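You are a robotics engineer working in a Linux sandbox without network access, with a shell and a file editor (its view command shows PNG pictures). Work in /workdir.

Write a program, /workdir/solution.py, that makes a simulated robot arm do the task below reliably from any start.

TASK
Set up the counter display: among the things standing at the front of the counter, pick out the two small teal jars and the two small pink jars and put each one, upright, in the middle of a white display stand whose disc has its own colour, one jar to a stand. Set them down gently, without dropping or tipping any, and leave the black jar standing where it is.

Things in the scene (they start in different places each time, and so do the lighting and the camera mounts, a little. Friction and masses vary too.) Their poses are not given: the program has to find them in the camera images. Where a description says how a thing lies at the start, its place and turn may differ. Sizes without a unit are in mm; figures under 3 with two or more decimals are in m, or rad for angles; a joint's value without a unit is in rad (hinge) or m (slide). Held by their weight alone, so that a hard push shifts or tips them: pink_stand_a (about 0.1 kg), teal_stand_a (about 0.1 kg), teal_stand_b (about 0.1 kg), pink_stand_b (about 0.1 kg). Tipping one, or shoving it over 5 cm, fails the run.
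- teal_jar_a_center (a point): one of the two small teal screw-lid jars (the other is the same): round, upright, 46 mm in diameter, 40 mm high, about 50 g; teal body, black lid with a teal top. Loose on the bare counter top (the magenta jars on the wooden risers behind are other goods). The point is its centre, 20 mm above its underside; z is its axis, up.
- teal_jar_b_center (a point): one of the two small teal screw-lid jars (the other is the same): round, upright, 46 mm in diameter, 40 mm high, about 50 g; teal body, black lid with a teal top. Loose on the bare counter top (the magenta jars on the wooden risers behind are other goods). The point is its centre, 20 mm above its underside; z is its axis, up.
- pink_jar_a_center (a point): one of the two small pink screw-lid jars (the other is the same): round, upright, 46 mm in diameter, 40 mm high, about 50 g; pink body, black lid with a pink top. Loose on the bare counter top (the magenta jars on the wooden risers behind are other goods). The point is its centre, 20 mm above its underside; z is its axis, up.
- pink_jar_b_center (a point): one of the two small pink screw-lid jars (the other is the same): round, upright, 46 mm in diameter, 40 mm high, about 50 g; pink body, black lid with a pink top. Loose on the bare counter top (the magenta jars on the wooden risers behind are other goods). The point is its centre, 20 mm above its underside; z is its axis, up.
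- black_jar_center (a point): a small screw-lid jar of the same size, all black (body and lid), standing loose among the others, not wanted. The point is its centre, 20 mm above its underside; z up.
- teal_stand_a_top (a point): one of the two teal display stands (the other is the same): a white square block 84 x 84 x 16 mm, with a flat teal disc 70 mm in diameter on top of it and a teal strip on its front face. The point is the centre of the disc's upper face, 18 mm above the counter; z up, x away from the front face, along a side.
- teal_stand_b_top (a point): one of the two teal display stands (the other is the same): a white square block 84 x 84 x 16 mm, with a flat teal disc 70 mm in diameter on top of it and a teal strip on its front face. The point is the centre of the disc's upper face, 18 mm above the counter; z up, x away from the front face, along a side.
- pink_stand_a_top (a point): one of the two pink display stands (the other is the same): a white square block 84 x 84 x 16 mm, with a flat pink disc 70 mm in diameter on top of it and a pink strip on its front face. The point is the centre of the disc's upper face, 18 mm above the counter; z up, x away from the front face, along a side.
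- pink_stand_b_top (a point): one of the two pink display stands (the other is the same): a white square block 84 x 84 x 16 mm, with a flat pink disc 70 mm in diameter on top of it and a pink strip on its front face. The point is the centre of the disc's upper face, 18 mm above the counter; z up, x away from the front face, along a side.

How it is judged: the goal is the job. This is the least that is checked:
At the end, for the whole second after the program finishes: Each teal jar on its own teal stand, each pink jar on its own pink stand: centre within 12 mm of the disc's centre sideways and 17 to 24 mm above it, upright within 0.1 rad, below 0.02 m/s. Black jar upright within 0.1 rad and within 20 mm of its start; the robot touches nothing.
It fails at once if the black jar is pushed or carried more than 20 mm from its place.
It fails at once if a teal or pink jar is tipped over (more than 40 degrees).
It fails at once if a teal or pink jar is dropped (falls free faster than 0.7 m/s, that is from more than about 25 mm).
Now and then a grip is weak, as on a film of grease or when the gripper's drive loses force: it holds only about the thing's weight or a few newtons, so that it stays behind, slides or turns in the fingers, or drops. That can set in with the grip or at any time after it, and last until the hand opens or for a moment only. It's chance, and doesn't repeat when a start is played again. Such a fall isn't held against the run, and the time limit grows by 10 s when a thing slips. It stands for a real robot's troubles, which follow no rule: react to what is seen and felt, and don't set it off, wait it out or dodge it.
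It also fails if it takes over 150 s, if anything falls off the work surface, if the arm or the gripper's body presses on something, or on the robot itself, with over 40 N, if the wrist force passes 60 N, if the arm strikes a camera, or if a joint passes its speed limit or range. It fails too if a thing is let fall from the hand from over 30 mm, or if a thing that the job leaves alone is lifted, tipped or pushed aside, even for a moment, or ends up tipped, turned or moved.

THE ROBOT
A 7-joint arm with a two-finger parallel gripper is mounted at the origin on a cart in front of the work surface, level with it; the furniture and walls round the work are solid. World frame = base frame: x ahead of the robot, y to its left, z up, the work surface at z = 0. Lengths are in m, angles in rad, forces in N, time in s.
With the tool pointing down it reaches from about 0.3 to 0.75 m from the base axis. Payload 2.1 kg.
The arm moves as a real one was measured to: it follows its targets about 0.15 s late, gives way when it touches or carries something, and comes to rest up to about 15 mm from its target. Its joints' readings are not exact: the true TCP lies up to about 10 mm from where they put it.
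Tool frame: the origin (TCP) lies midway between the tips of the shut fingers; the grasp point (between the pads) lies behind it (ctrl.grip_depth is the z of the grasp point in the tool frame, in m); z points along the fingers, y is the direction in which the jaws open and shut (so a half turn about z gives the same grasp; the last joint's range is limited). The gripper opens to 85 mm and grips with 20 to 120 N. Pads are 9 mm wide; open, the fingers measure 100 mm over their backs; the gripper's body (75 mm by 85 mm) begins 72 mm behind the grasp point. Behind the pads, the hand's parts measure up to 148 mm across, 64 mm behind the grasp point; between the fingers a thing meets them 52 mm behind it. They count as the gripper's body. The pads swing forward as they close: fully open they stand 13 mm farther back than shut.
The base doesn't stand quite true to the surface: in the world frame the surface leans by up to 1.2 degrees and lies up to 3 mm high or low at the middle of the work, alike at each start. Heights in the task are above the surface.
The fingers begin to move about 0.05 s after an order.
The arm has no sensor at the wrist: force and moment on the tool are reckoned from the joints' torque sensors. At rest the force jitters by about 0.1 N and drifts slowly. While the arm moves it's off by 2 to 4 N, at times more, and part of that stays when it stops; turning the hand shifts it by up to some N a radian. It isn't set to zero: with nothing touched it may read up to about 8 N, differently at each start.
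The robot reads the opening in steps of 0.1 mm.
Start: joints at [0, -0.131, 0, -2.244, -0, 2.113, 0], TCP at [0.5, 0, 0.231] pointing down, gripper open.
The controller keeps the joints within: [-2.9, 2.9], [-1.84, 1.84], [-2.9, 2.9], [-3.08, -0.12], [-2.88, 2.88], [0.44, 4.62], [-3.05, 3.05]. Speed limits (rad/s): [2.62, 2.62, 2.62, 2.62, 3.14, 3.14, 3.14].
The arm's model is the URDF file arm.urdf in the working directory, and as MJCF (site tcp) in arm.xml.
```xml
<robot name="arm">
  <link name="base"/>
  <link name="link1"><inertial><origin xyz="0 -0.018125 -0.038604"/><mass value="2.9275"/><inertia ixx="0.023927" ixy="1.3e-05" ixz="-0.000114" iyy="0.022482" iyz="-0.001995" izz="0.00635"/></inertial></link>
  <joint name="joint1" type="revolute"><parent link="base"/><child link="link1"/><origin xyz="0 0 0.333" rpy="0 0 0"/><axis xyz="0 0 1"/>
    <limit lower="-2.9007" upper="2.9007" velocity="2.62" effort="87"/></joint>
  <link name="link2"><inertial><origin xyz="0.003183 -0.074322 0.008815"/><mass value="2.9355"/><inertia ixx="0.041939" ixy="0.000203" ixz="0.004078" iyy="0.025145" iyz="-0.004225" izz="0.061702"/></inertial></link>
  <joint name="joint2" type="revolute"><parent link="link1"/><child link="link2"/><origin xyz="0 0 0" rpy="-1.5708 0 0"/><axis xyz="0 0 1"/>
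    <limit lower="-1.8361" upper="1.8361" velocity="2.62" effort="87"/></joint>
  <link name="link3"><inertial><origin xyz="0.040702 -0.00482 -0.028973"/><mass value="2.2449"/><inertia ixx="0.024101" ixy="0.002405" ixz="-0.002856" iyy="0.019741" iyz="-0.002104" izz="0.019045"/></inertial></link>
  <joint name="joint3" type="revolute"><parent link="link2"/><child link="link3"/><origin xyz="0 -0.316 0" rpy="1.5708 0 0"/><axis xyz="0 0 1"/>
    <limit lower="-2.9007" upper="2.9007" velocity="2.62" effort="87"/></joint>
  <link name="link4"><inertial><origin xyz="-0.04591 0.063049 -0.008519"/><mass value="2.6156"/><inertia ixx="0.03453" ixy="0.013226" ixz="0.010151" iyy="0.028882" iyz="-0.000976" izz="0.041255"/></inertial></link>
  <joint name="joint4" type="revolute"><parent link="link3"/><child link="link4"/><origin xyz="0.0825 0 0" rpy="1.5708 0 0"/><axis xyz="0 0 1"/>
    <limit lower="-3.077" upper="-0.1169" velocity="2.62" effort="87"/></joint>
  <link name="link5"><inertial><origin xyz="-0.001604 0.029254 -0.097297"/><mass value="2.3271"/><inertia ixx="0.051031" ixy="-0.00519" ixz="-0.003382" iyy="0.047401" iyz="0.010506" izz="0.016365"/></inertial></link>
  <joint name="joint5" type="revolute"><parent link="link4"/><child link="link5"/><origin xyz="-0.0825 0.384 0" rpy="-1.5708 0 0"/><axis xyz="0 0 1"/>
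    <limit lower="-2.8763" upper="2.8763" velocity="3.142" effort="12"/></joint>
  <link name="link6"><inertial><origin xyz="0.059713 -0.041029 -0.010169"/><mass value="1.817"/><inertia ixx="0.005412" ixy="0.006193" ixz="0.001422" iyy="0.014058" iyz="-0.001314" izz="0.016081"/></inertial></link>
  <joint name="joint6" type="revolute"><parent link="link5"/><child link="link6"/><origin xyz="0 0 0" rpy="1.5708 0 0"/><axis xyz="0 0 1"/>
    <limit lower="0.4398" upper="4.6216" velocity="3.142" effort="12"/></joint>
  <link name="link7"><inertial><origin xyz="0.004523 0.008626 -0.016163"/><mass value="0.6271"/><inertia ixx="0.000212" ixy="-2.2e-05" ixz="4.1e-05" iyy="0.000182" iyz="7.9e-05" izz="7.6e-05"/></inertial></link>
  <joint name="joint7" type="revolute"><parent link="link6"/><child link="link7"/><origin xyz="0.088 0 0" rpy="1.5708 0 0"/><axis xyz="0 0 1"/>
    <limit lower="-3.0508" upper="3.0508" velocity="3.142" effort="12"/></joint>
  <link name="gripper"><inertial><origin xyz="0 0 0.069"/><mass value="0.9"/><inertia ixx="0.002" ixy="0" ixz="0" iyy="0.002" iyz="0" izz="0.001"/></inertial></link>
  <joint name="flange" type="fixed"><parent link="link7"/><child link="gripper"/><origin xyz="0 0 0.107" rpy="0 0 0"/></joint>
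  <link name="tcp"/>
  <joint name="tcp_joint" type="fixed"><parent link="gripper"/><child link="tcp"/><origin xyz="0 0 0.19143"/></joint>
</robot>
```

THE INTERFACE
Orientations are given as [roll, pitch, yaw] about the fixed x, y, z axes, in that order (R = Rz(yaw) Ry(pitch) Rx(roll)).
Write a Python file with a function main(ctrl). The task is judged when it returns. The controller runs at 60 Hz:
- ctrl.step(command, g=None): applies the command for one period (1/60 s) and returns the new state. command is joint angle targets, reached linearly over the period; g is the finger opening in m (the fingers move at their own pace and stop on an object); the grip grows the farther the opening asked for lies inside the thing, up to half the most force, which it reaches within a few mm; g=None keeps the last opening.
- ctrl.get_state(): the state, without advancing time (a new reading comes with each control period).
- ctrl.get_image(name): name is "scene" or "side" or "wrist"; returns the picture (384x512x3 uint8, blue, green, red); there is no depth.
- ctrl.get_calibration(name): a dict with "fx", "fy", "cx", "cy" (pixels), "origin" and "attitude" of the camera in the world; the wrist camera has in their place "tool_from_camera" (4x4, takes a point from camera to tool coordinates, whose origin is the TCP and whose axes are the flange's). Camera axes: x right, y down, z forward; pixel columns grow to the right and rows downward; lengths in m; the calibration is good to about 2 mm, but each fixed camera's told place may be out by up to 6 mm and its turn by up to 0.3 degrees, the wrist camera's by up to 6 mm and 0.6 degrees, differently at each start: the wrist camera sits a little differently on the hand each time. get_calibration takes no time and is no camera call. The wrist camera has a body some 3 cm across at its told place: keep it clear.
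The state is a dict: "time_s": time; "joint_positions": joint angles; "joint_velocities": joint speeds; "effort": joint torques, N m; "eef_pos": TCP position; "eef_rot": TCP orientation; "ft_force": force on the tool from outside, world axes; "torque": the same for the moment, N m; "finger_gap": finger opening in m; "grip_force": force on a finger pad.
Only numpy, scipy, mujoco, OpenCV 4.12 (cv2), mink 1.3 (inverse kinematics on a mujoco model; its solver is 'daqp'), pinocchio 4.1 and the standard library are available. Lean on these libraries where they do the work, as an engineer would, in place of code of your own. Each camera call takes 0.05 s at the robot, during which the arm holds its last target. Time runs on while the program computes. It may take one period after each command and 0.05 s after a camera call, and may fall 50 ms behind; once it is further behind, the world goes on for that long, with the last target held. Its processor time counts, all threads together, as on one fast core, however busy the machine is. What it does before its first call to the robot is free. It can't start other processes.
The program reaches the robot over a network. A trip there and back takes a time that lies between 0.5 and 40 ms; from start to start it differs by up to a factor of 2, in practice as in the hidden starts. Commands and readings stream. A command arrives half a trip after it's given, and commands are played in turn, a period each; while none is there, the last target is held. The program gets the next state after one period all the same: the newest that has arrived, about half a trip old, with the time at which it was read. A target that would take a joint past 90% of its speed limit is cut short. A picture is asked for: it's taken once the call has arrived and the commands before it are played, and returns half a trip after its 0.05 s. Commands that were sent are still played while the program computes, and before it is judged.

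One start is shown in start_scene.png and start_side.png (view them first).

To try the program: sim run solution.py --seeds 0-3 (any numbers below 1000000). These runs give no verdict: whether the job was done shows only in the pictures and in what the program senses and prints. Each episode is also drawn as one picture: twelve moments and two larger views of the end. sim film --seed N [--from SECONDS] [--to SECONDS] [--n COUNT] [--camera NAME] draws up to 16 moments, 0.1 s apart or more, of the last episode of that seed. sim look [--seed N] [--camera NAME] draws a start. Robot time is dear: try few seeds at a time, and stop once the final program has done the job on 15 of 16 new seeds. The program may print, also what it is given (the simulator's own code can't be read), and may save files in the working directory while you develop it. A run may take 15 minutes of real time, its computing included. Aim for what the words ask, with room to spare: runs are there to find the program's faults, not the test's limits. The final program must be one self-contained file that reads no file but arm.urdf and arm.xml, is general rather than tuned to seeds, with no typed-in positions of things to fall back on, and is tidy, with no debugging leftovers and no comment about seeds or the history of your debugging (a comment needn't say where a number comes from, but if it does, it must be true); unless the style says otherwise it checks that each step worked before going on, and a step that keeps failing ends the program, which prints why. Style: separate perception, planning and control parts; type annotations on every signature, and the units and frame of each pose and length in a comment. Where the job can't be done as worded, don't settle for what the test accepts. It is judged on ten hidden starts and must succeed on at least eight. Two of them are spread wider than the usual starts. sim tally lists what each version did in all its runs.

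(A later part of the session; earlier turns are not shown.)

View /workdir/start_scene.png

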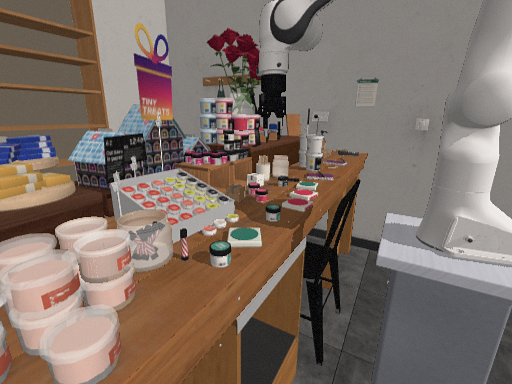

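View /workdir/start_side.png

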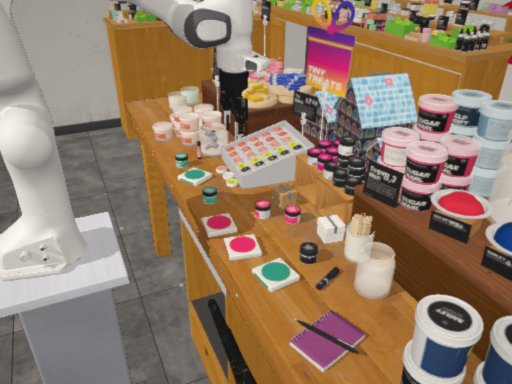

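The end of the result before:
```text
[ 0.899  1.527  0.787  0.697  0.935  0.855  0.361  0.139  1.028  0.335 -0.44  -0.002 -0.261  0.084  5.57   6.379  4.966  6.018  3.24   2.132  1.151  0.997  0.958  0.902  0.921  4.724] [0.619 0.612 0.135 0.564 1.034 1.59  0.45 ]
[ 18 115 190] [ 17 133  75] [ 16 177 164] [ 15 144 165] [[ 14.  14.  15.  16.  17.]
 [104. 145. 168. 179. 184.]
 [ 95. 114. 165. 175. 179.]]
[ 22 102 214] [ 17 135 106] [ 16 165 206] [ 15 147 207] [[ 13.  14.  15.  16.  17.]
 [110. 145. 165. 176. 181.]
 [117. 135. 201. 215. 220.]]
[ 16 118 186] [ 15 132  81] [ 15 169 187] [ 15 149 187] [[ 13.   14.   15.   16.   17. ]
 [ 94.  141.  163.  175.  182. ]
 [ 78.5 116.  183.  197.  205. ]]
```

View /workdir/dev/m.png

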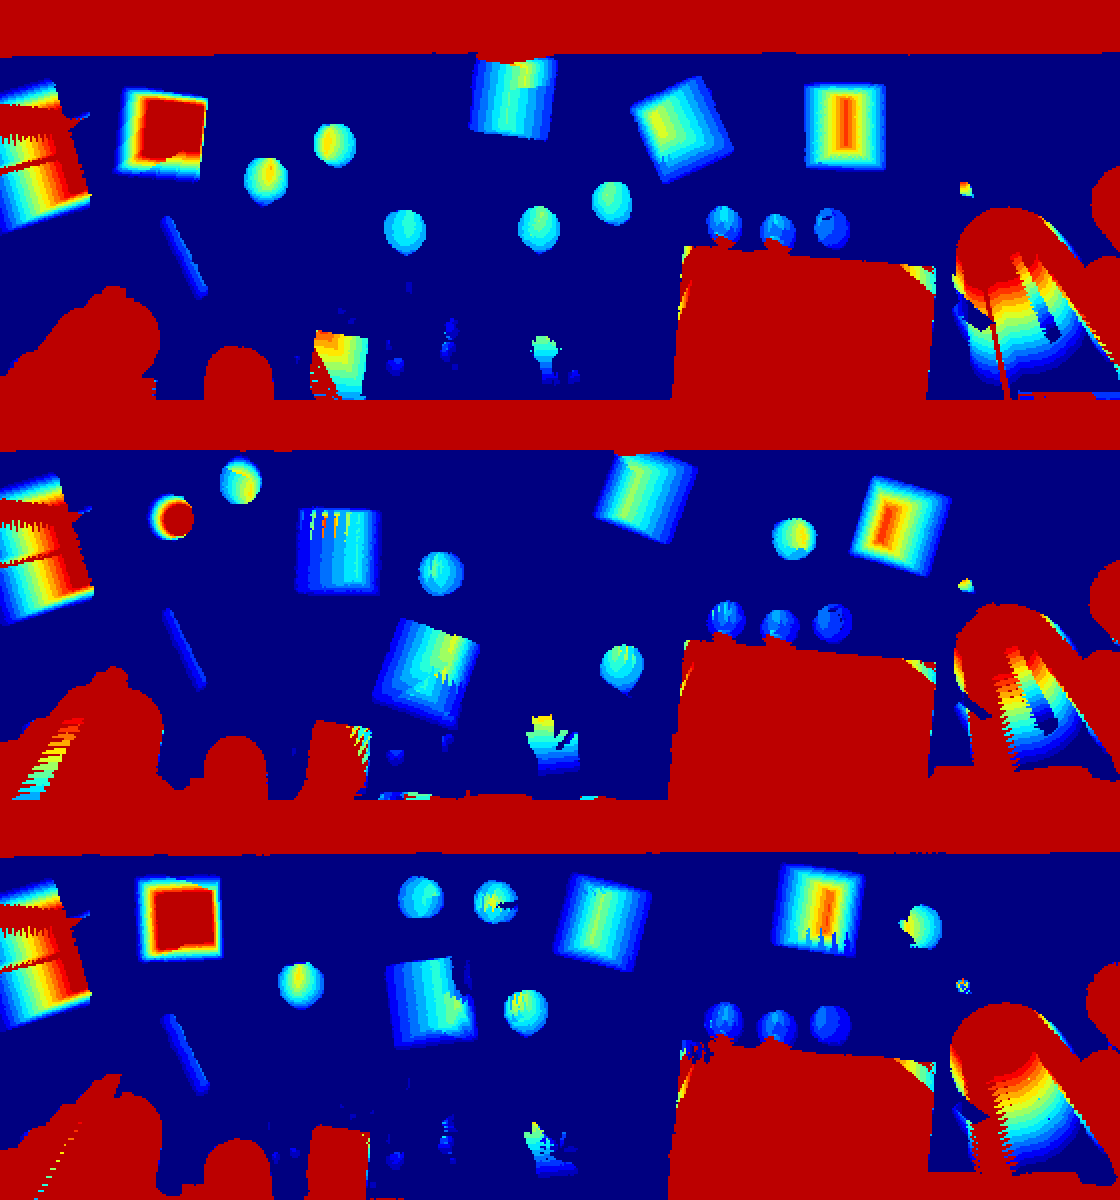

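```bash
cd /workdir; cat > solution.py <<'E'
"""Put the two teal and the two pink jars on the display stands of their colour.

The wrist camera surveys the counter. The same pictures calibrate the camera mount and the
joint readings, and give a map of what stands where. Each jar is then gripped from above,
carried low along a route over bare counter, lowered until it touches, and checked.

Units are m, rad, N and s. Frames: "world" is the robot's base frame (x ahead, y left, z up);
"tool" is at the TCP (z along the fingers, y across the jaws); "camera" is the wrist camera's
(x right, y down, z forward). Poses are 4x4 matrices. A "height" is taken above the counter.
"""
from __future__ import annotations

from collections import deque
from dataclasses import dataclass
from itertools import permutations
from typing import Any, Callable

import cv2
import mink
import mujoco
import numpy as np
from scipy import ndimage, sparse
from scipy.optimize import least_squares
from scipy.sparse.csgraph import dijkstra
from scipy.spatial.transform import Rotation, Slerp

Array = np.ndarray

# The things, m.
JAR_RADIUS = 0.023
JAR_HEIGHT = 0.040
LID_RADIUS = 0.0205  # of the coloured circle on the lid
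DISC_RADIUS = 0.035
STAND_HEIGHT = 0.018
STAND_HALF_SIDE = 0.042
CLUTTER_HEIGHT = 0.10  # allowed for any thing at the front that is not recognised
HUES = {"teal": (68, 95), "pink": (166, 179)}  # OpenCV hue ranges

# The way they are handled, m.
OPEN_GAP = 0.072
SHUT_GAP = 0.034  # far enough inside a jar for a firm grip
GRIP_DEPTH = 0.030  # TCP below the top of the lid
TRAVEL_HEIGHT = 0.12  # TCP of the empty hand
CARRY_MARGIN = 0.012  # from a carried jar down to whatever it passes over
PLACE_TOLERANCE = 0.005  # from a placed jar's axis to the disc's centre


class StepFailed(Exception):
    """A step did not have the effect it should have; the message says why."""


def make_pose(position: Array, rotation: Rotation) -> Array:
    """The pose with this position (m) and rotation, in the frame they are given in."""
    pose = np.eye(4)
    pose[:3, :3] = rotation.as_matrix()
    pose[:3, 3] = position
    return pose


def hand_pose(position: Array, yaw: float, roll: float = 0.0) -> Array:
    """World pose of the tool pointing down at `position` (m), then rolled and yawed (rad)."""
    return make_pose(position, Rotation.from_euler("xyz", [np.pi + roll, 0.0, yaw]))


def transform(pose: Array, point: Array) -> Array:
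    """`point` (m), given in the frame of `pose`, in the frame that `pose` is given in."""
    return pose[:3, :3] @ point + pose[:3, 3]


class ArmModel:
    """Kinematics and inertia of the arm. Joint angles here are the true ones (rad)."""

    def __init__(self) -> None:
        self.model = mujoco.MjModel.from_xml_path("arm.xml")
        self.data = mujoco.MjData(self.model)
        self.configuration = mink.Configuration(self.model)
        self.reach = mink.FrameTask("tcp", "site", position_cost=1.0, orientation_cost=0.5)
        self.elbow_up = mink.PostureTask(self.model, cost=[0, 0, 0.02, 0, 0, 0, 0])
        self.elbow_up.set_target(np.zeros(7))
        self.limits = [mink.ConfigurationLimit(self.model)]

    def tool_pose(self, joints: Array) -> Array:
        """World pose of the tool."""
        self.data.qpos[:] = joints
        mujoco.mj_kinematics(self.model, self.data)
        pose = np.eye(4)
        pose[:3, :3] = self.data.site_xmat[0].reshape(3, 3)
        pose[:3, 3] = self.data.site_xpos[0]
        return pose

    def solve(self, pose: Array, near: Array) -> Array:
        """Joint angles close to `near` that put the tool at the world pose `pose`."""
        self.configuration.update(near)
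        self.reach.set_target(mink.SE3.from_matrix(pose))
        for _ in range(2):
            change = mink.solve_ik(self.configuration, [self.reach, self.elbow_up], 1.0, "daqp",
                                   damping=1e-6, limits=self.limits)
            self.configuration.integrate_inplace(change, 1.0)
        return self.configuration.q.copy()

    def jacobian_and_inertia(self, joints: Array) -> tuple[Array, Array]:
        """The flange's Jacobian (6x7, world axes) and the joint-space inertia (7x7)."""
        self.data.qpos[:] = joints
        mujoco.mj_forward(self.model, self.data)
        jacobian, inertia = np.zeros((6, 7)), np.zeros((7, 7))
        mujoco.mj_jacBody(self.model, self.data, jacobian[:3], jacobian[3:],
                          self.model.body("gripper").id)
        mujoco.mj_fullM(self.model, self.data, inertia)
        return jacobian, inertia


# ---------------------------------------------------------------------------------------------
# Perception
# ---------------------------------------------------------------------------------------------


@dataclass
class Circle:
    """A level teal or pink circle in a picture."""

    colour: str
    ray: Array  # its centre in the camera frame, in units of its own radius
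    coverage: float  # share of its outline that was seen


@dataclass
class View:
    """A wrist picture taken at rest."""

    image: Array
    readings: Array  # joint readings, rad
    circles: list[Circle]


@dataclass(eq=False)
class Thing:
    """A jar, known by its lid, or a stand, known by its disc."""

    colour: str
    is_jar: bool
    top: Array  # centre of the lid or the disc, world, m

    @property
    def radius(self) -> float:
        """Radius of the coloured circle, m."""
        return LID_RADIUS if self.is_jar else DISC_RADIUS

    @property
    def height(self) -> float:
        """Height of the coloured circle when the thing stands on the counter, m."""
        return JAR_HEIGHT if self.is_jar else STAND_HEIGHT


def fit_circle(points: Array) -> tuple[Array, float]:
    """Least-squares centre and radius of Nx2 points, in their own units."""
    terms = np.c_[2 * points, np.ones(len(points))]
    solution = np.linalg.lstsq(terms, (points**2).sum(axis=1), rcond=None)[0]
    return solution[:2], float(np.sqrt(solution[2] + solution[:2] @ solution[:2]))


def find_arc(outline: Array) -> Array:
    """The points of the longest circular arc in a closed Nx2 outline."""
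    count = len(outline)
    best = np.zeros(count, bool)
    for start in np.linspace(0, count, 10, endpoint=False).astype(int):
        centre, radius = fit_circle(outline[(start + np.arange(count // 3)) % count])
        on_circle = np.abs(np.linalg.norm(outline - centre, axis=1) - radius) < 0.04 * radius
        if radius < np.ptp(outline, axis=0).max() and on_circle.sum() > best.sum():
            best = on_circle
    return outline[best]


def warp_points(homography: Array, points: Array) -> Array:
    """Map an array of 2D points of any shape through a 3x3 homography."""
    flat = points.reshape(-1, 1, 2).astype(float)
    return cv2.perspectiveTransform(flat, homography).reshape(points.shape)


def trace_rim(chroma: Array, to_pixels: Array, centre: Array, radius: float,
              pixel: float) -> tuple[Array, float]:
    """Sub-pixel rim points near a rough circle, and the share of the rim that they cover.

    Centre, radius, the size of a `pixel` and the points are in the plane of the circle.
    The rim is where `chroma` has fallen halfway from its inside to its outside value.
    """
    angles = np.linspace(0, 2 * np.pi, 72, endpoint=False)
    spokes = np.c_[np.cos(angles), np.sin(angles)]
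    radii = radius + pixel * np.linspace(-3, 3, 25)
    grid = warp_points(to_pixels, centre + spokes[:, None] * radii[:, None]).astype(np.float32)
    profiles = cv2.remap(chroma, grid, None, cv2.INTER_LINEAR, borderValue=np.nan)
    points = []
    for spoke, profile in zip(spokes, profiles):
        inside, outside = profile[:6].max(), profile[12:].min()
        if inside > 20 and outside < 0.5 * inside:
            half = (inside + outside) / 2
            i = np.flatnonzero(profile[:12 + profile[12:].argmin()] >= half)[-1]
            points.append(centre + spoke * np.interp(half, profile[[i + 1, i]], radii[[i + 1, i]]))
    rim = np.reshape(points, (-1, 2))
    for _ in range(2):
        if len(rim) > 10:
            centre, radius = fit_circle(rim)
            rim = rim[np.abs(np.linalg.norm(rim - centre, axis=1) - radius) < pixel]
    return rim, len(rim) / len(angles)


def find_circles(image: Array, intrinsics: Array, attitude: Array) -> list[Circle]:
    """The level teal and pink circles in a picture; `attitude` takes camera to world axes."""
    hsv = cv2.cvtColor(image, cv2.COLOR_BGR2HSV)
    redness = image[..., 2].astype(np.float32) - image[..., 1]
    # Circles are fitted in the level plane one unit below the camera, where they are round.
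    to_plane = np.diag([1.0, 1.0, -1.0]) @ attitude @ np.linalg.inv(intrinsics)
    circles = []
    for colour, (low, high) in HUES.items():
        chroma = redness if colour == "pink" else -redness
        mask = cv2.inRange(hsv, (low, 60, 45), (high, 255, 255))
        for contour in cv2.findContours(mask, cv2.RETR_LIST, cv2.CHAIN_APPROX_NONE)[0]:
            if cv2.contourArea(contour, oriented=True) > -500:  # a speck, or a hole
                continue
            arc = find_arc(warp_points(to_plane, contour[:, 0]))
            if len(arc) < 30:
                continue
            rim, coverage = trace_rim(chroma, np.linalg.inv(to_plane), *fit_circle(arc),
                                      pixel=1 / intrinsics[0, 0])
            if coverage > 0.35:
                centre, radius = fit_circle(rim)
                circles.append(Circle(colour, attitude.T @ np.r_[centre, -1.0] / radius, coverage))
    return circles


def bare_wood_mask(image: Array) -> Array:
    """The pixels that show the counter top, which is more saturated than the wooden goods."""
    hsv = cv2.cvtColor(image, cv2.COLOR_BGR2HSV)
    woody = cv2.inRange(hsv, (8, 90, 35), (22, 255, 255)) > 0
    typical = np.median(hsv[..., 1][woody]) if woody.any() else 255
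    mask = (woody & (hsv[..., 1] > 0.85 * typical)).astype(np.uint8)
    return cv2.morphologyEx(mask, cv2.MORPH_CLOSE, np.ones((3, 3)))


class Eye:
    """The wrist camera's geometry, and everything that is calibrated through it."""

    # Expected size of each unknown: the mount's shift (m) and turn (rad), the joint offsets
    # (rad), the counter's level (m) and slopes, and the relative error of the focal length.
    PRIORS = np.repeat([0.004, 0.007, 0.012, 0.005, 0.02, 0.003], [3, 3, 7, 1, 2, 1])

    def __init__(self, model: ArmModel, calibration: dict[str, Any]) -> None:
        self.model = model
        self.told = calibration
        self.apply(np.zeros(len(self.PRIORS)))

    def apply(self, unknowns: Array) -> None:
        """Set the calibration from a vector ordered like PRIORS."""
        correction = make_pose(unknowns[:3], Rotation.from_rotvec(unknowns[3:6]))
        self.mount = self.told["tool_from_camera"] @ correction  # the camera in the tool frame
        self.joint_offsets = unknowns[6:13].copy()  # true angle minus reading, rad
        self.plane = unknowns[13:16].copy()  # the counter's z (m) at (0.5, 0), dz/dx and dz/dy
        scale = 1 + unknowns[16]
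        self.intrinsics = np.array([[self.told["fx"] * scale, 0, self.told["cx"]],
                                    [0, self.told["fy"] * scale, self.told["cy"]], [0, 0, 1]])

    def camera_pose(self, readings: Array) -> Array:
        """World pose of the camera at these joint readings (rad)."""
        return self.model.tool_pose(readings + self.joint_offsets) @ self.mount

    def above_counter(self, point: Array, height: float) -> Array:
        """The world point (m) at `height` (m) over the counter, at the x and y of `point`."""
        return np.r_[point[:2], self.plane @ [1.0, point[0] - 0.5, point[1]] + height]

    def view(self, image: Array, readings: Array) -> View:
        """Analyse a picture taken at these joint readings (rad)."""
        attitude = self.camera_pose(readings)[:3, :3]
        return View(image, readings, find_circles(image, self.intrinsics, attitude))

    def sightings(self, view: View) -> list[tuple[Thing, Circle]]:
        """The circles whose apparent size suits a jar or a stand down on the counter."""
        camera = self.camera_pose(view.readings)
        found = []
        for circle in view.circles:
            for is_jar, radius, low, high in ((True, LID_RADIUS, 0.015, 0.08),
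                                              (False, DISC_RADIUS, -0.01, 0.04)):
                top = transform(camera, circle.ray * radius)
                if low < top[2] - self.above_counter(top, 0.0)[2] < high:
                    found.append((Thing(circle.colour, is_jar, top), circle))
        return found

    def locate(self, view: View, thing: Thing, within: float) -> Array | None:
        """The top (world, m) of the nearest look-alike of `thing`, if `within` (m) of it."""
        tops = [seen.top for seen, _ in self.sightings(view)
                if (seen.colour, seen.is_jar) == (thing.colour, thing.is_jar)
                and np.linalg.norm((seen.top - thing.top)[:2]) < within]
        return min(tops, key=lambda top: np.linalg.norm(top - thing.top), default=None)

    def lid_in_hand(self, view: View, colour: str) -> Array | None:
        """The centre (tool frame, m) of a lid of this colour between the fingers, if any."""
        for circle in view.circles:
            lid = transform(self.mount, circle.ray * LID_RADIUS)
            if circle.colour == colour and np.linalg.norm(lid[:2]) < 0.02 and -0.05 < lid[2] < 0.01:
                return lid
        return None

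    def track(self, views: list[View]) -> dict[Thing, list[tuple[int, Circle]]]:
        """The two best-seen things of each sort, each with its circles by view number."""
        tracks: dict[Thing, list[tuple[int, Circle]]] = {}
        for number, view in enumerate(views):
            for seen, circle in self.sightings(view):
                if circle.coverage > 0.7:
                    same = [thing for thing in tracks
                            if (thing.colour, thing.is_jar) == (seen.colour, seen.is_jar)
                            and np.linalg.norm((thing.top - seen.top)[:2]) < 0.035]
                    tracks.setdefault(same[0] if same else seen, []).append((number, circle))
        best = {}
        for colour in HUES:
            for is_jar in (True, False):
                sort = [thing for thing in tracks if (thing.colour, thing.is_jar) == (colour, is_jar)]
                if len(sort) < 2:
                    raise StepFailed(f"found {len(sort)} {colour} {'jars' if is_jar else 'stands'}")
                for thing in sorted(sort, key=lambda thing: -len(tracks[thing]))[:2]:
                    best[thing] = tracks[thing]
        return best

    def calibrate(self, views: list[View]) -> list[Thing]:
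        """Bundle-adjust the calibration together with the jars and stands, and return these."""
        tracks = self.track(views)
        count = len(self.PRIORS)

        def residuals(unknowns: Array) -> Array:
            self.apply(unknowns[:count])
            from_world = [np.linalg.inv(self.camera_pose(view.readings)) for view in views]
            errors = [unknowns[:count] / self.PRIORS]
            for thing, place in zip(tracks, unknowns[count:].reshape(-1, 2)):
                thing.top = self.above_counter(place, thing.height)
                for number, circle in tracks[thing]:
                    expected = transform(from_world[number], thing.top) * [1, 1, 1 / (1 + unknowns[16])]
                    seen = circle.ray * thing.radius
                    errors.append((expected[:2] / expected[2] - seen[:2] / seen[2]) / 0.0007)
                    errors.append([(expected[2] / seen[2] - 1) / 0.02])
            return np.concatenate(errors)

        start = np.concatenate([np.zeros(count)] + [thing.top[:2] for thing in tracks])
        fit = least_squares(residuals, start, loss="soft_l1", x_scale=0.01, ftol=1e-4, max_nfev=40)
        if np.median(np.abs(residuals(fit.x)[count:])) > 2.0:
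            raise StepFailed("the survey pictures do not agree with one another")
        return list(tracks)


class CounterMap:
    """Plan view of the counter, on a grid whose rows run along world x and columns along y."""

    CELL = 0.0025  # m
    ORIGIN = np.array([0.30, -0.60])  # world x and y of cell (0, 0), m
    SHAPE = (180, 480)

    def __init__(self, eye: Eye, views: list[View], things: list[Thing]) -> None:
        self.points = np.moveaxis(np.indices(self.SHAPE), 0, -1) * self.CELL + self.ORIGIN
        bare = np.any([self.project_wood(eye, view) for view in views], axis=0)
        front_row = np.median(bare.argmax(axis=0)[bare.any(axis=0)])
        self.front_edge = self.ORIGIN[0] + self.CELL * front_row  # world x, m
        covered = ~bare & (self.points[..., 0] > self.front_edge)

        self.stands = np.zeros(self.SHAPE, bool)
        for thing in things:
            if thing.is_jar:
                covered &= self.distances(thing.top) > JAR_RADIUS + 0.005
            else:
                footprint = self.stand_footprint(thing.top, ~bare)
                self.stands |= footprint
                covered &= ~ndimage.binary_dilation(footprint, np.ones((5, 5)))
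        self.clutter = self.clutter_heights(ndimage.binary_opening(covered, np.ones((3, 3))))

    def project_wood(self, eye: Eye, view: View) -> Array:
        """The cells that show as bare counter in this view."""
        corner = eye.above_counter(self.ORIGIN, 0.0)
        grid_to_world = np.array([[0, self.CELL, corner[0]], [self.CELL, 0, corner[1]],
                                  [self.CELL * eye.plane[2], self.CELL * eye.plane[1], corner[2]],
                                  [0, 0, 1]])
        projection = eye.intrinsics @ np.linalg.inv(eye.camera_pose(view.readings))[:3]
        return cv2.warpPerspective(bare_wood_mask(view.image), projection @ grid_to_world,
                                   self.SHAPE[::-1], flags=cv2.WARP_INVERSE_MAP) > 0

    def distances(self, point: Array) -> Array:
        """Sideways distance (m) of each cell from a world point (m)."""
        return np.linalg.norm(self.points - point[:2], axis=-1)

    def stand_footprint(self, centre: Array, covered: Array) -> Array:
        """The cells of the square about `centre` (world, m), turned to fit the covered ones."""
        x, y = np.moveaxis(self.points - centre[:2], -1, 0)
        squares = [np.maximum(np.abs(x * np.cos(turn) + y * np.sin(turn)),
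                              np.abs(y * np.cos(turn) - x * np.sin(turn))) < STAND_HALF_SIDE
                   for turn in np.radians(np.arange(0, 90, 3))]
        return max(squares, key=lambda square: np.count_nonzero(square & covered))

    def clutter_heights(self, covered: Array) -> Array:
        """Height (m) to allow for in each covered cell. A jar's footprint is the black jar's."""
        labels, count = ndimage.label(covered)
        depth = ndimage.distance_transform_edt(covered) * self.CELL
        inner = ndimage.maximum(depth, labels, range(count + 1))
        area = np.bincount(labels.ravel()) * self.CELL**2
        jar_like = (np.abs(inner - JAR_RADIUS) < 0.004) & (area < 1.4 * np.pi * JAR_RADIUS**2)
        return np.where(jar_like, JAR_HEIGHT, CLUTTER_HEIGHT)[labels] * covered

    def heights(self, eye: Eye, jars: list[Thing]) -> Array:
        """Height (m) of what stands in each cell, with these jars where they now are."""
        heights = np.maximum(self.clutter, STAND_HEIGHT * self.stands)
        for jar in jars:
            top = jar.top[2] - eye.above_counter(jar.top, 0.0)[2]
            heights = np.maximum(heights, top * (self.distances(jar.top) < JAR_RADIUS))
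        return heights

    def sample(self, grid: Array, points: Array) -> Array:
        """The values of `grid` at Nx2 world points (m)."""
        cells = ((points - self.ORIGIN) / self.CELL).T
        return ndimage.map_coordinates(grid, cells, order=0, mode="nearest")


# ---------------------------------------------------------------------------------------------
# Planning
# ---------------------------------------------------------------------------------------------

# Survey poses of the tool: x, y, z (world, m), yaw and roll (rad). They cover the front of the
# counter; the turned and the rolled ones make the camera mount observable.
SURVEY = (
    (0.50, 0.00, 0.23, 0.0, 0.0), (0.55, -0.15, 0.24, 0.0, 0.0), (0.53, -0.33, 0.24, 0.0, 0.0),
    (0.50, -0.40, 0.24, 1.2, 0.0), (0.50, -0.19, 0.20, 0.0, 0.3), (0.55, 0.03, 0.24, 0.0, 0.0),
    (0.49, 0.10, 0.20, 0.0, -0.3), (0.54, 0.21, 0.24, 0.0, 0.0), (0.52, 0.38, 0.24, 0.0, 0.0),
    (0.48, 0.43, 0.24, -1.2, 0.0), (0.48, 0.15, 0.18, -1.2, 0.0),
)

# The open hand seen from above: each part's lowest point above the TCP (m), its half-sizes
# along tool x and y (m), and the weight of keeping it clear.
HAND_PARTS = ((0.0, 0.008, OPEN_GAP / 2 + 0.008, 1.0), (0.055, 0.02, 0.074, 0.3))


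def pair_up(things: list[Thing]) -> list[tuple[Thing, Thing]]:
    """Give each jar a stand of its colour so that the carries are short; shortest first."""
    def length(pair: tuple[Thing, Thing]) -> float:
        return float(np.linalg.norm((pair[0].top - pair[1].top)[:2]))

    pairs: list[tuple[Thing, Thing]] = []
    for colour in HUES:
        jars = [thing for thing in things if thing.colour == colour and thing.is_jar]
        stands = [thing for thing in things if thing.colour == colour and not thing.is_jar]
        pairs += min((list(zip(jars, order)) for order in permutations(stands)),
                     key=lambda option: sum(length(pair)**2 for pair in option))
    return sorted(pairs, key=length)


def choose_yaw(counter: CounterMap, heights: Array, place: Array, tcp_height: float) -> float:
    """The yaw (rad) that best keeps the open hand clear at `place` (world, m), `tcp_height` (m) up."""
    yaws = np.radians(np.arange(-85, 86, 5))
    costs = 0.003 * np.abs(yaws)
    for above_tcp, half_x, half_y, weight in HAND_PARTS:
        free = ndimage.distance_transform_edt(heights < tcp_height + above_tcp - 0.005) * counter.CELL
        x, y = np.meshgrid(np.linspace(-half_x, half_x, 3), np.linspace(-half_y, half_y, 17))
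        outline = (x + 1j * y)[np.abs(y) > JAR_RADIUS]
        for i, yaw in enumerate(yaws):
            turned = outline * np.exp(1j * yaw)
            gaps = counter.sample(free, place[:2] + np.c_[turned.real, turned.imag])
            shortfall = np.maximum(0.02 - gaps, 0.0)
            costs[i] += weight * (shortfall.max() + shortfall.mean())
    return float(yaws[costs.argmin()])


def cheapest_path(costs: Array, start: Array, goal: Array) -> Array:
    """The cells (Nx2) of the cheapest eight-connected path between two cells of a cost grid."""
    nodes = np.arange(costs.size).reshape(costs.shape)
    neighbours = ((nodes[:-1], nodes[1:], 1.0), (nodes[:, :-1], nodes[:, 1:], 1.0),
                  (nodes[:-1, :-1], nodes[1:, 1:], 2**0.5), (nodes[1:, :-1], nodes[:-1, 1:], 2**0.5))
    tails = np.concatenate([tail.ravel() for tail, _, _ in neighbours])
    heads = np.concatenate([head.ravel() for _, head, _ in neighbours])
    lengths = np.concatenate([np.full(tail.size, length) for tail, _, length in neighbours])
    graph = sparse.csr_matrix((lengths * (costs.flat[tails] + costs.flat[heads]), (tails, heads)),
                              shape=(costs.size, costs.size))
    _, towards_goal = dijkstra(graph, directed=False, indices=nodes[tuple(goal)],
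                               return_predecessors=True)
    path = [nodes[tuple(start)]]
    while towards_goal[path[-1]] >= 0:
        path.append(towards_goal[path[-1]])
    return np.c_[np.unravel_index(path, costs.shape)]


def plan_route(counter: CounterMap, heights: Array, start: Array, goal: Array) -> Array:
    """Points (Nx3: world x, y and height, m) for a jar's underside from `start` to `goal`.

    The route stays low, and where it can over bare counter and back from the front edge,
    so that a jar which slips out has a short fall onto a level place.
    """
    def widened(radius: float) -> Array:
        size = 2 * round(radius / counter.CELL) + 1
        return cv2.dilate(heights, cv2.getStructuringElement(cv2.MORPH_ELLIPSE, (size, size)))

    reach = JAR_RADIUS + 0.016  # jar, finger and a margin, m
    costs = (1.0 + 3.0 * (widened(JAR_RADIUS) > 0)
             + 500.0 * np.maximum(widened(reach + 0.005) - STAND_HEIGHT, 0.0)
             + 3000.0 * np.maximum(counter.front_edge + 0.04 - counter.points[..., 0], 0.0))
    costs = ndimage.gaussian_filter(costs, 1.5)
    ends = np.round((np.array([start[:2], goal[:2]]) - counter.ORIGIN) / counter.CELL).astype(int)
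    cells = cheapest_path(costs, *np.clip(ends, 0, np.array(counter.SHAPE) - 1))
    lead = 20  # points at each end that leave room for rising or sinking on the spot
    path = np.vstack([np.tile(start[:2], (lead, 1)), cells * counter.CELL + counter.ORIGIN,
                      np.tile(goal[:2], (lead, 1))])
    path = ndimage.gaussian_filter1d(path, 4, axis=0, mode="nearest")

    needed = np.maximum(counter.sample(widened(reach), path), STAND_HEIGHT)
    needed[:lead // 2] = needed[-lead // 2:] = STAND_HEIGHT
    envelope = ndimage.uniform_filter1d(ndimage.maximum_filter1d(needed, 11), 11)
    envelope[[0, -1]] = STAND_HEIGHT
    return np.c_[path, envelope + CARRY_MARGIN]


# ---------------------------------------------------------------------------------------------
# Control
# ---------------------------------------------------------------------------------------------


class Arm:
    """Moves the tool along paths, making up for the joint servos' softness and friction."""

    RATE = 60  # Hz
    DELAY = 6  # periods from a reference to the reading that answers it
    # The servos, fitted to logged motion: stiffness and damping at the joints (N m/rad,
    # N m s/rad) and at the flange (N/m, N s/m, then as at the joints); friction and bias, N m.
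    JOINT_STIFFNESS = np.diag([40.0, 30.0, 50.0, 25.0, 35.0, 25.0, 10.0])
    JOINT_DAMPING = np.diag([5.6, 6.4, 5.0, 6.0, 3.2, 2.1, 1.15])
    FLANGE_STIFFNESS = np.diag([750.0] * 3 + [14.4] * 3)
    FLANGE_DAMPING = np.diag([33.0] * 3 + [1.8] * 3)
    FRICTION = np.array([0.90, 1.53, 0.79, 0.70, 0.94, 0.86, 0.36])
    BIAS = np.array([0.14, 1.03, 0.34, -0.44, 0.0, -0.26, 0.08])

    def __init__(self, ctrl: Any, model: ArmModel) -> None:
        self.ctrl = ctrl
        self.model = model
        self.state = ctrl.get_state()
        self.joint_offsets = np.zeros(7)  # true angle minus reading, rad
        self.references = deque([self.state["joint_positions"]] * (self.DELAY + 2), self.DELAY + 2)
        self.integral = np.zeros(7)  # rad
        self.gap = self.state["finger_gap"]  # the opening asked for, m

    @property
    def pose(self) -> Array:
        """World pose of the tool as measured."""
        return self.model.tool_pose(self.state["joint_positions"] + self.joint_offsets)

    @property
    def target(self) -> Array:
        """World pose of the tool as last asked for."""
        return self.model.tool_pose(self.references[-1] + self.joint_offsets)

    def step(self, pose: Array | None = None) -> None:
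        """Run one period towards a world pose of the tool, or hold the last one."""
        past = self.references
        past.append(past[-1] if pose is None else
                    self.model.solve(pose, past[-1] + self.joint_offsets) - self.joint_offsets)
        velocity = (past[-1] - past[-2]) * self.RATE
        acceleration = np.clip((past[-1] - 2 * past[-2] + past[-3]) * self.RATE**2, -6.0, 6.0)
        error = past[-1 - self.DELAY] - self.state["joint_positions"]
        # At speed the error is mostly one of timing, which the integral must not learn.
        self.integral += error / self.RATE * np.exp(-np.abs(past[-1] - past[0]).max() / 0.012)
        self.integral = np.clip(self.integral, -0.03, 0.03)

        jacobian, inertia = self.model.jacobian_and_inertia(past[-1])
        stiffness = jacobian.T @ self.FLANGE_STIFFNESS @ jacobian + self.JOINT_STIFFNESS
        damping = jacobian.T @ self.FLANGE_DAMPING @ jacobian + self.JOINT_DAMPING
        friction = 0.95 * self.FRICTION * np.tanh((velocity + 6.0 * error) / 0.01)
        torque = inertia @ acceleration + damping @ velocity + friction - self.BIAS
        command = past[-1] + self.integral + np.linalg.solve(stiffness, torque)
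        self.state = self.ctrl.step(command, self.gap)

    def follow(self, points: Array, attitude: Array, speed: float,
               stop: Callable[[], bool] | None = None) -> bool:
        """Move the TCP through Nx3 world points (m) while turning to a 3x3 world attitude.

        `speed` is the peak speed, m/s. Brakes and returns False as soon as `stop` says so.
        """
        start = self.target
        points = np.vstack([start[:3, 3], points])
        along = np.r_[0.0, np.cumsum(np.linalg.norm(np.diff(points, axis=0), axis=1) + 1e-9)]
        ends = Rotation.from_matrix([start[:3, :3], attitude])
        turn = Slerp([0.0, 1.0], ends)
        duration = max(1.875 * along[-1] / speed, 1.1 * (ends[1] * ends[0].inv()).magnitude(),
                       0.25 + 1.8 * np.sqrt(along[-1]))
        phase, pace = 0.0, 1.0
        while phase < 1.0 and pace > 0.0:
            phase = min(phase + pace / (duration * self.RATE), 1.0)
            share = min(phase**3 * (10 - 15 * phase + 6 * phase**2), 1.0)
            position = [np.interp(share * along[-1], along, axis) for axis in points.T]
            self.step(make_pose(np.array(position), turn(share)))
            if pace < 1.0 or (stop is not None and stop()):
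                pace -= 0.125
        return pace == 1.0

    def move(self, pose: Array, speed: float, stop: Callable[[], bool] | None = None) -> bool:
        """Move in a straight line to a world pose of the tool; otherwise as `follow`."""
        return self.follow(pose[None, :3, 3], pose[:3, :3], speed, stop)

    def shift(self, offset: Array, speed: float, stop: Callable[[], bool] | None = None) -> bool:
        """Move by `offset` (world, m) without turning; otherwise as `follow`."""
        target = self.target
        return self.follow(target[None, :3, 3] + offset, target[:3, :3], speed, stop)

    def settle(self) -> None:
        """Hold the target until the arm is at rest, for a second at most."""
        for period in range(self.RATE):
            self.step()
            if period > 12 and np.abs(self.state["joint_velocities"]).max() < 0.008:
                return

    def set_gap(self, gap: float) -> None:
        """Ask for a finger opening (m) and wait until the fingers have stopped."""
        self.gap = gap
        recent: deque[float] = deque(maxlen=12)
        for _ in range(2 * self.RATE):
            self.step()
            recent.append(self.state["finger_gap"])
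            if len(recent) == recent.maxlen and np.ptp(recent) < 0.0003:
                return

    def photograph(self) -> tuple[Array, Array]:
        """A wrist picture taken at rest, with the joint readings (rad) that go with it."""
        self.settle()
        before = self.state["joint_positions"]
        image = self.ctrl.get_image("wrist")
        self.step()
        return image, (before + self.state["joint_positions"]) / 2

    def lower_to_touch(self, limit: float) -> bool:
        """Creep down by at most `limit` (m) until something bears the hand; say if it did."""
        pose = self.target
        forces: list[float] = []
        speed = 0.015  # m/s
        for _ in range(int(limit / speed * self.RATE)):
            pose[2, 3] -= speed / self.RATE
            self.step(pose)
            forces.append(self.state["ft_force"][2])
            if len(forces) > 20 and np.mean(forces[-3:]) - np.median(forces[10:]) > 3.5:
                pose[2, 3] = self.pose[2, 3]
                self.move(pose, 0.05)
                return True
        return False


# ---------------------------------------------------------------------------------------------
# The job
# ---------------------------------------------------------------------------------------------


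class Job:
    """Surveys the counter, then moves one jar after another, checking each step."""

    ATTEMPTS = 5  # per jar

    def __init__(self, ctrl: Any) -> None:
        model = ArmModel()
        self.eye = Eye(model, ctrl.get_calibration("wrist"))
        self.arm = Arm(ctrl, model)
        self.things: list[Thing] = []
        self.counter: CounterMap

    def say(self, message: str) -> None:
        """Print a line of progress with the robot's time."""
        print(f"{self.arm.state['time_s']:6.1f} s  {message}")

    def look(self) -> View:
        """Come to rest and analyse a wrist picture."""
        return self.eye.view(*self.arm.photograph())

    def heights_without(self, jar: Thing) -> Array:
        """The height map (m) of everything but this jar."""
        return self.counter.heights(self.eye, [t for t in self.things if t.is_jar and t is not jar])

    def survey(self) -> None:
        """Find the jars, the stands and the clutter, and calibrate."""
        views = []
        for *position, yaw, roll in SURVEY:
            self.arm.move(hand_pose(np.array(position), yaw, roll), 0.5)
            views.append(self.look())
        self.things = self.eye.calibrate(views)
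        self.arm.joint_offsets = self.eye.joint_offsets
        self.counter = CounterMap(self.eye, views, self.things)

    def rise(self) -> None:
        """Open the hand and draw it straight up to travel height."""
        self.arm.set_gap(OPEN_GAP)
        position = self.arm.target[:3, 3]
        self.arm.shift(self.eye.above_counter(position, TRAVEL_HEIGHT) - position, 0.25)

    def hover(self, point: Array, yaw: float) -> View:
        """Look down from travel height over a world point (m), with this yaw (rad)."""
        self.arm.gap = OPEN_GAP
        self.arm.move(hand_pose(self.eye.above_counter(point, TRAVEL_HEIGHT), yaw), 0.5)
        return self.look()

    def pick(self, jar: Thing) -> None:
        """Line the fingers up with the jar, lower them round it and grip."""
        tcp_height = jar.top[2] - self.eye.above_counter(jar.top, 0.0)[2] - GRIP_DEPTH
        yaw = choose_yaw(self.counter, self.heights_without(jar), jar.top, tcp_height)
        top = self.eye.locate(self.hover(jar.top, yaw), jar, within=0.03)
        if top is None:
            raise StepFailed("the jar is not where it was last seen")
        jar.top = top
        resting = self.arm.state["ft_force"][2]
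        grasp = hand_pose(top - [0, 0, GRIP_DEPTH], yaw)
        if not self.arm.move(grasp, 0.13, lambda: self.arm.state["ft_force"][2] > resting + 12.0):
            raise StepFailed("the fingers met something on the way down")
        lid = self.eye.lid_in_hand(self.look(), jar.colour)
        print("DBG open lid", None if lid is None else np.round(lid * 1000, 1), round(yaw, 2))
        if lid is None:
            raise StepFailed("the jar is not between the fingers")
        if np.linalg.norm(lid[:2]) > 0.0015:
            self.arm.shift(np.r_[transform(self.arm.pose, lid)[:2] - self.arm.pose[:2, 3], 0.0], 0.05)
            self.arm.settle()
        self.arm.set_gap(SHUT_GAP)
        if self.grip_lost():
            raise StepFailed("the fingers did not close firmly on the jar")

    def grip_lost(self) -> bool:
        """Whether the fingers' opening or force says that they no longer hold a jar firmly."""
        state = self.arm.state
        return abs(state["finger_gap"] - 2 * JAR_RADIUS) > 0.006 or state["grip_force"] < 10.0

    def held_underside(self, jar: Thing) -> Array:
        """Look at the held jar; return the offset (world, m) from the TCP to its underside."""
        lid = self.eye.lid_in_hand(self.look(), jar.colour)
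        print("DBG held lid", None if lid is None else np.round(lid * 1000, 1), self.arm.state["finger_gap"], self.arm.state["grip_force"])
        if lid is None or self.grip_lost():
            raise StepFailed("the jar is no longer in the hand")
        return self.arm.pose[:3, :3] @ lid - [0, 0, JAR_HEIGHT]

    def carry(self, jar: Thing, stand: Thing) -> None:
        """Lift the jar and take it to just over the stand."""
        heights = self.heights_without(jar)
        route = plan_route(self.counter, heights, jar.top, stand.top)
        points = np.array([self.eye.above_counter(point, point[2]) for point in route])
        yaw = choose_yaw(self.counter, heights, stand.top, STAND_HEIGHT + JAR_HEIGHT - GRIP_DEPTH)
        self.arm.shift(np.array([0, 0, points[0, 2] - (jar.top[2] - JAR_HEIGHT)]), 0.1, self.grip_lost)
        underside = self.held_underside(jar)
        if not self.arm.follow(points - underside, hand_pose(stand.top, yaw)[:3, :3], 0.22, self.grip_lost):
            raise StepFailed("the grip gave way during the carry")

    def set_down(self, jar: Thing, stand: Thing) -> None:
        """Centre the held jar over the disc and lower it until it stands."""
        underside = self.held_underside(jar)
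        self.arm.shift(stand.top + [0, 0, 0.008] - underside - self.arm.target[:3, 3], 0.05)
        touched = self.arm.lower_to_touch(0.018)
        print("DBG touch", touched, np.round((self.arm.pose[:3, 3] + underside - stand.top) * 1000, 1))
        if not touched:
            raise StepFailed("the jar did not meet the stand")

    def find_again(self, jar: Thing) -> View:
        """Look for the jar near the hand and note where it stands."""
        view = self.look()
        guess = Thing(jar.colour, True, self.arm.pose[:3, 3])
        top = self.eye.locate(view, guess, 0.1)
        if top is None:
            raise StepFailed("the jar cannot be found")
        jar.top = top
        return view

    def deliver(self, jar: Thing, stand: Thing) -> None:
        """Put the jar on the stand, trying again for as long as that is sensible."""
        for _ in range(self.ATTEMPTS):
            try:
                self.pick(jar)
                self.carry(jar, stand)
                self.set_down(jar, stand)
            except StepFailed as failure:
                self.say(f"{jar.colour} jar: {failure}")
            self.rise()
            view = self.find_again(jar)
            disc = self.eye.locate(view, stand, 0.05)
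            print("DBG disc", None if disc is None else np.round((disc - stand.top) * 1000, 1), "jar", np.round((jar.top - stand.top) * 1000, 1))
            miss = np.linalg.norm((jar.top - stand.top)[:2])
            if miss < PLACE_TOLERANCE:
                self.say(f"{jar.colour} jar stands {1000 * miss:.1f} mm from the middle of its stand")
                return
        raise StepFailed(f"a {jar.colour} jar is not on its stand after {self.ATTEMPTS} attempts")

    def run(self) -> None:
        """Do the whole job."""
        self.survey()
        for jar, stand in pair_up(self.things):
            self.deliver(jar, stand)


def main(ctrl: Any) -> None:
    """Set up the display, or print why that could not be done."""
    job = Job(ctrl)
    try:
        job.run()
    except StepFailed as failure:
        job.say(f"giving up: {failure}")
    else:
        job.say("all four jars are on their stands")
E
cat > dev/mk.sh <<'E'
#!/bin/bash
# builds dev/run.py = solution + recorder
cat solution.py > dev/run.py
cat >> dev/run.py <<'P'

import pickle, time as _t
_main = main
class _Rec:
    def __init__(s,c): s.c=c; s.log=[]; s.shots=[]; s.cal=None
    def get_state(s): return s.c.get_state()
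    def get_calibration(s,n): s.cal=s.c.get_calibration(n); return s.cal
    def step(s,q,g=None):
        r=s.c.step(q,g); s.log.append((q,g,r)); return r
    def get_image(s,n):
        im=s.c.get_image(n); s.shots.append((im,len(s.log))); return im
def main(ctrl):
    r=_Rec(ctrl)
    try: _main(r)
    finally:
        f=f'dev/r_{int(_t.time()*1000)%10**9}.pkl'; pickle.dump((r.cal,r.shots,r.log),open(f,'wb')); print(f)
P
E
chmod +x dev/mk.sh
cat > dev/off.py <<'E'
import sys,glob,pickle,time;sys.path.insert(0,'.')
from solution import *
np.set_printoptions(precision=1,suppress=True,linewidth=200)
rows=[]
for F in sys.argv[1:]:
    cal,shots,log=pickle.load(open(F,'rb'));M=ArmModel()
    if 'wrist' in cal: cal=cal['wrist'];S=[(im,s['joint_positions']) for im,s in shots]
    else: S=[(im,(log[k-1][2]['joint_positions']+log[k][2]['joint_positions'])/2) for im,k in shots[:len(SURVEY)]]
    e=Eye(M,cal);t=time.process_time();V=[e.view(*s) for s in S];t1=time.process_time();th=e.calibrate(V);t2=time.process_time();C=CounterMap(e,V,th);t3=time.process_time()
    print(F,'off',e.joint_offsets*1e3,'plane',e.plane*1e3,'mount',(e.mount-cal['tool_from_camera'])[:3,3]*1e3,'f',e.intrinsics[0,0].round(1))
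    for k,v in enumerate(V):
        r=[]
        for s,c in e.sightings(v):
            x=min(th,key=lambda x:np.linalg.norm(x.top-s.top));p=transform(np.linalg.inv(e.camera_pose(v.readings)),x.top)
            if c.coverage>.7:r.append(('L' if s.is_jar else 'D')+str(np.r_[(p[:2]/p[2]-c.ray[:2]/c.ray[2])*422,(s.top-x.top)[2]*1e3]))
        if len(sys.argv)<5:print(' ',k,*r)
    H=C.heights(e,[x for x in th if x.is_jar]);im=cv2.resize(cv2.applyColorMap((H*2400).astype(np.uint8),cv2.COLORMAP_JET),None,fx=2,fy=2,interpolation=0)
    px=lambda p:((p[...,:2]-C.ORIGIN)/C.CELL*2)[...,::-1].astype(np.int32)
    for j,s in pair_up(th):
        t4=time.process_time();H=C.heights(e,[x for x in th if x.is_jar and x is not j]);r=plan_route(C,H,j.top,s.top)
        for p,z in((j.top,.01),(s.top,.028)):
            y=choose_yaw(C,H,p,z);u=np.array([-np.sin(y),np.cos(y),0])*.044;cv2.line(im,tuple(px(p-u).tolist()),tuple(px(p+u).tolist()),(0,255,0),2)
        for p in r: cv2.circle(im,tuple(px(p).tolist()),1,(255,255,255) if p[2]<.032 else (0,255,255) if p[2]<.075 else (255,0,255),-1)
        j.top=s.top+[0,0,.04];t5=time.process_time()
    print('t',np.array([t1-t,t2-t1,t3-t2,t5-t4])*1e3,C.front_edge);rows.append(im)
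if len(rows)>3:
    rows+=[rows[0]*0]*(len(rows)%2);rows=[np.hstack(rows[i:i+2]) for i in range(0,len(rows),2)]
cv2.imwrite('dev/m.png',np.vstack(rows))
E
python3 dev/off.py dev/p2_*
```

View /workdir/dev/m.png

```text
dev/p2_1799222111571.pkl off [ -0.    1.4   1.1  -3.6  20.4 -12.6   4.4] plane [-3.  12.8  5.9] mount [-0.3  1.8  2.8] f 422.6
  0 L[0.1 0.1 3.5] L[ 0.  -0.1  3.2] D[-0.1  0.1 -5.5] D[-0.   0.1 -3.6]
  1 L[-0.  -0.2  3.1] L[-0.3 -0.   0.8] L[-0.   0.  -2.9] L[ 0.   0.1 -4.2] D[-0.2  0.1 -5.1]
  2 L[-0.2  0.1 -0.4] D[ 0.   0.1 -5.5] L[ 0.   0.1 -4.5] L[-0.1  0.1 -5.5]
  3 L[-0.1 -0.1  0.3] L[-0.  -0.1 -4.5] L[ 0.1  0.1 -3.5]
  4 L[-0.  -0.1 -0.3] D[-0.  -0.  -6.5] D[ 0.   0.1 -3.8]
  5 L[ 0.7 -0.1  3.8] L[ 0.6 -0.3  2.6] D[ 0.4  0.1 -6.2] D[ 0.5  0.1 -3.7]
  6 L[ 0.1 -0.   2.4] L[-0.1 -0.   3.5] D[-0.  0. -4.] L[ 0.4 -0.1  1.1] D[ 0.1  0.  -2.7]
  7 L[-0.1  0.4  4.7] D[-0.4  0.3 -5.1] D[-0.7  0.2 -3.5]
  8 D[ 0.2  0.1 -3. ]
  9 D[-0.1 -0.3 -2.4]
  10 L[ 0.  -0.1  0.9] D[-0.1  0.1 -3. ] D[ 0.1  0.1 -2.2]
t [125.9 283.8  75.9 110.2] 0.3825
dev/p2_1799222111677.pkl off [ -0.1   2.4   1.2  -4.7  20.4 -11.2  -1.2] plane [-4.2  7.4  8. ] mount [ 4.3  1.4 -3.3] f 422.2
  0 L[-0.1 -0.1  3. ] L[-0.1  0.  -2.1] D[ 0.  -0.  -5.1]
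  1 D[ 0.   0.1 -4.9] D[-0.1  0.  -4.8] L[-0.1  0.  -4.4]
  2 D[-0.1  0.  -7.8] L[-0.  -0.   6.6] D[ 0.1  0.1 -6.5]
  3 D[ 0.1  0.  -6. ] L[ 0.  -0.2 -4.7]
  4 L[0.1 0.1 1.8] L[-0.1  0.1 -4. ] L[-0.1 -0.1 -3. ] D[ 0.1 -0.  -5.6]
  5 L[ 0.3 -0.2  2.7] D[-0.  -0.1 -3. ] L[ 0.5 -0.1 -2.4] L[ 0.3  0.  -4.2] D[ 0.5 -0.2 -4.9]
  6 L[0.1 0.1 3.5] D[-0.1 -0.  -5.2] L[ 0.   0.  -1.7] D[-0.  -0.  -3.5]
  7 L[-0.3  0.2  4.2] D[-0.3  0.1 -6.2] L[-0.4  0.1 -4. ] D[-0.6  0.1 -4.1]
  8 D[ 0.1 -0.  -5.7] L[ 0.  -0.1 -3.5]
  9 D[-0.  -0.2 -5.1] L[-0.1 -0.1 -2.2]
  10 D[ 0.   0.  -3.5]
t [130.2 350.   81.9 107.3] 0.3825
dev/p2_1799222111766.pkl off [ -0.1   3.6   1.3  -2.   20.4 -12.5   7. ] plane [-4.   0.9  5.8] mount [ 1.5  0.2 -5. ] f 421.7
  0 L[-0.1 -0.1 -1.6] D[ 0.1 -0.1 -6.5] L[-0.2 -0.1  0.8] D[-0.5  0.1 -3.4] L[-0.3 -0.1 -5.5]
  1 L[-0.2  0.  -2.4] D[ 0.5 -0.2 -7.8] L[-0.  -0.1 -3.7] D[ 0.1 -0.1 -5.2] L[-0.2 -0.  -4.1] L[ 0.2 -0.2 -9.7]
  2 D[ 0.3  0.1 -5.4] L[ 0.2 -0.  -7. ] D[-0.  -0.2 -5.7]
  3 L[ 0.1 -0.1 -5.2] D[ 0.2  0.3 -5.2] L[ 0.   0.  -6.8]
  4 L[-0.3  0.  -2.3] D[ 0.3 -0.1 -6.9] L[-0.4 -0.1 -3. ] D[ 0.4 -0.4 -8.1] D[-0.1  0.3 -3.7] L[-0.1 -0.1 -6.9]
  5 L[ 0.6 -0.  -1.3] D[ 0.5 -0.3 -7.1] L[ 0.3 -0.3  0.6] D[-0.  -0.2 -3.6] L[ 0.2 -0.3 -5.7]
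  6 L[0.2 0.1 0.1] D[-0.1 -0.1 -5.4] L[-0.2 -0.2  0.5] D[-0.6 -0.1 -3. ] L[-0.3 -0.1 -4.3]
  7 D[-1.1  0.  -7. ] D[-0.2 -0.1 -6.4]
  8 D[-0.2  0.  -7. ]
  9 D[ 0.  -0.3 -5.1]
  10 D[-0.   0.1 -4.3]
t [131.9 403.2  81.5 103.5] 0.3825
```

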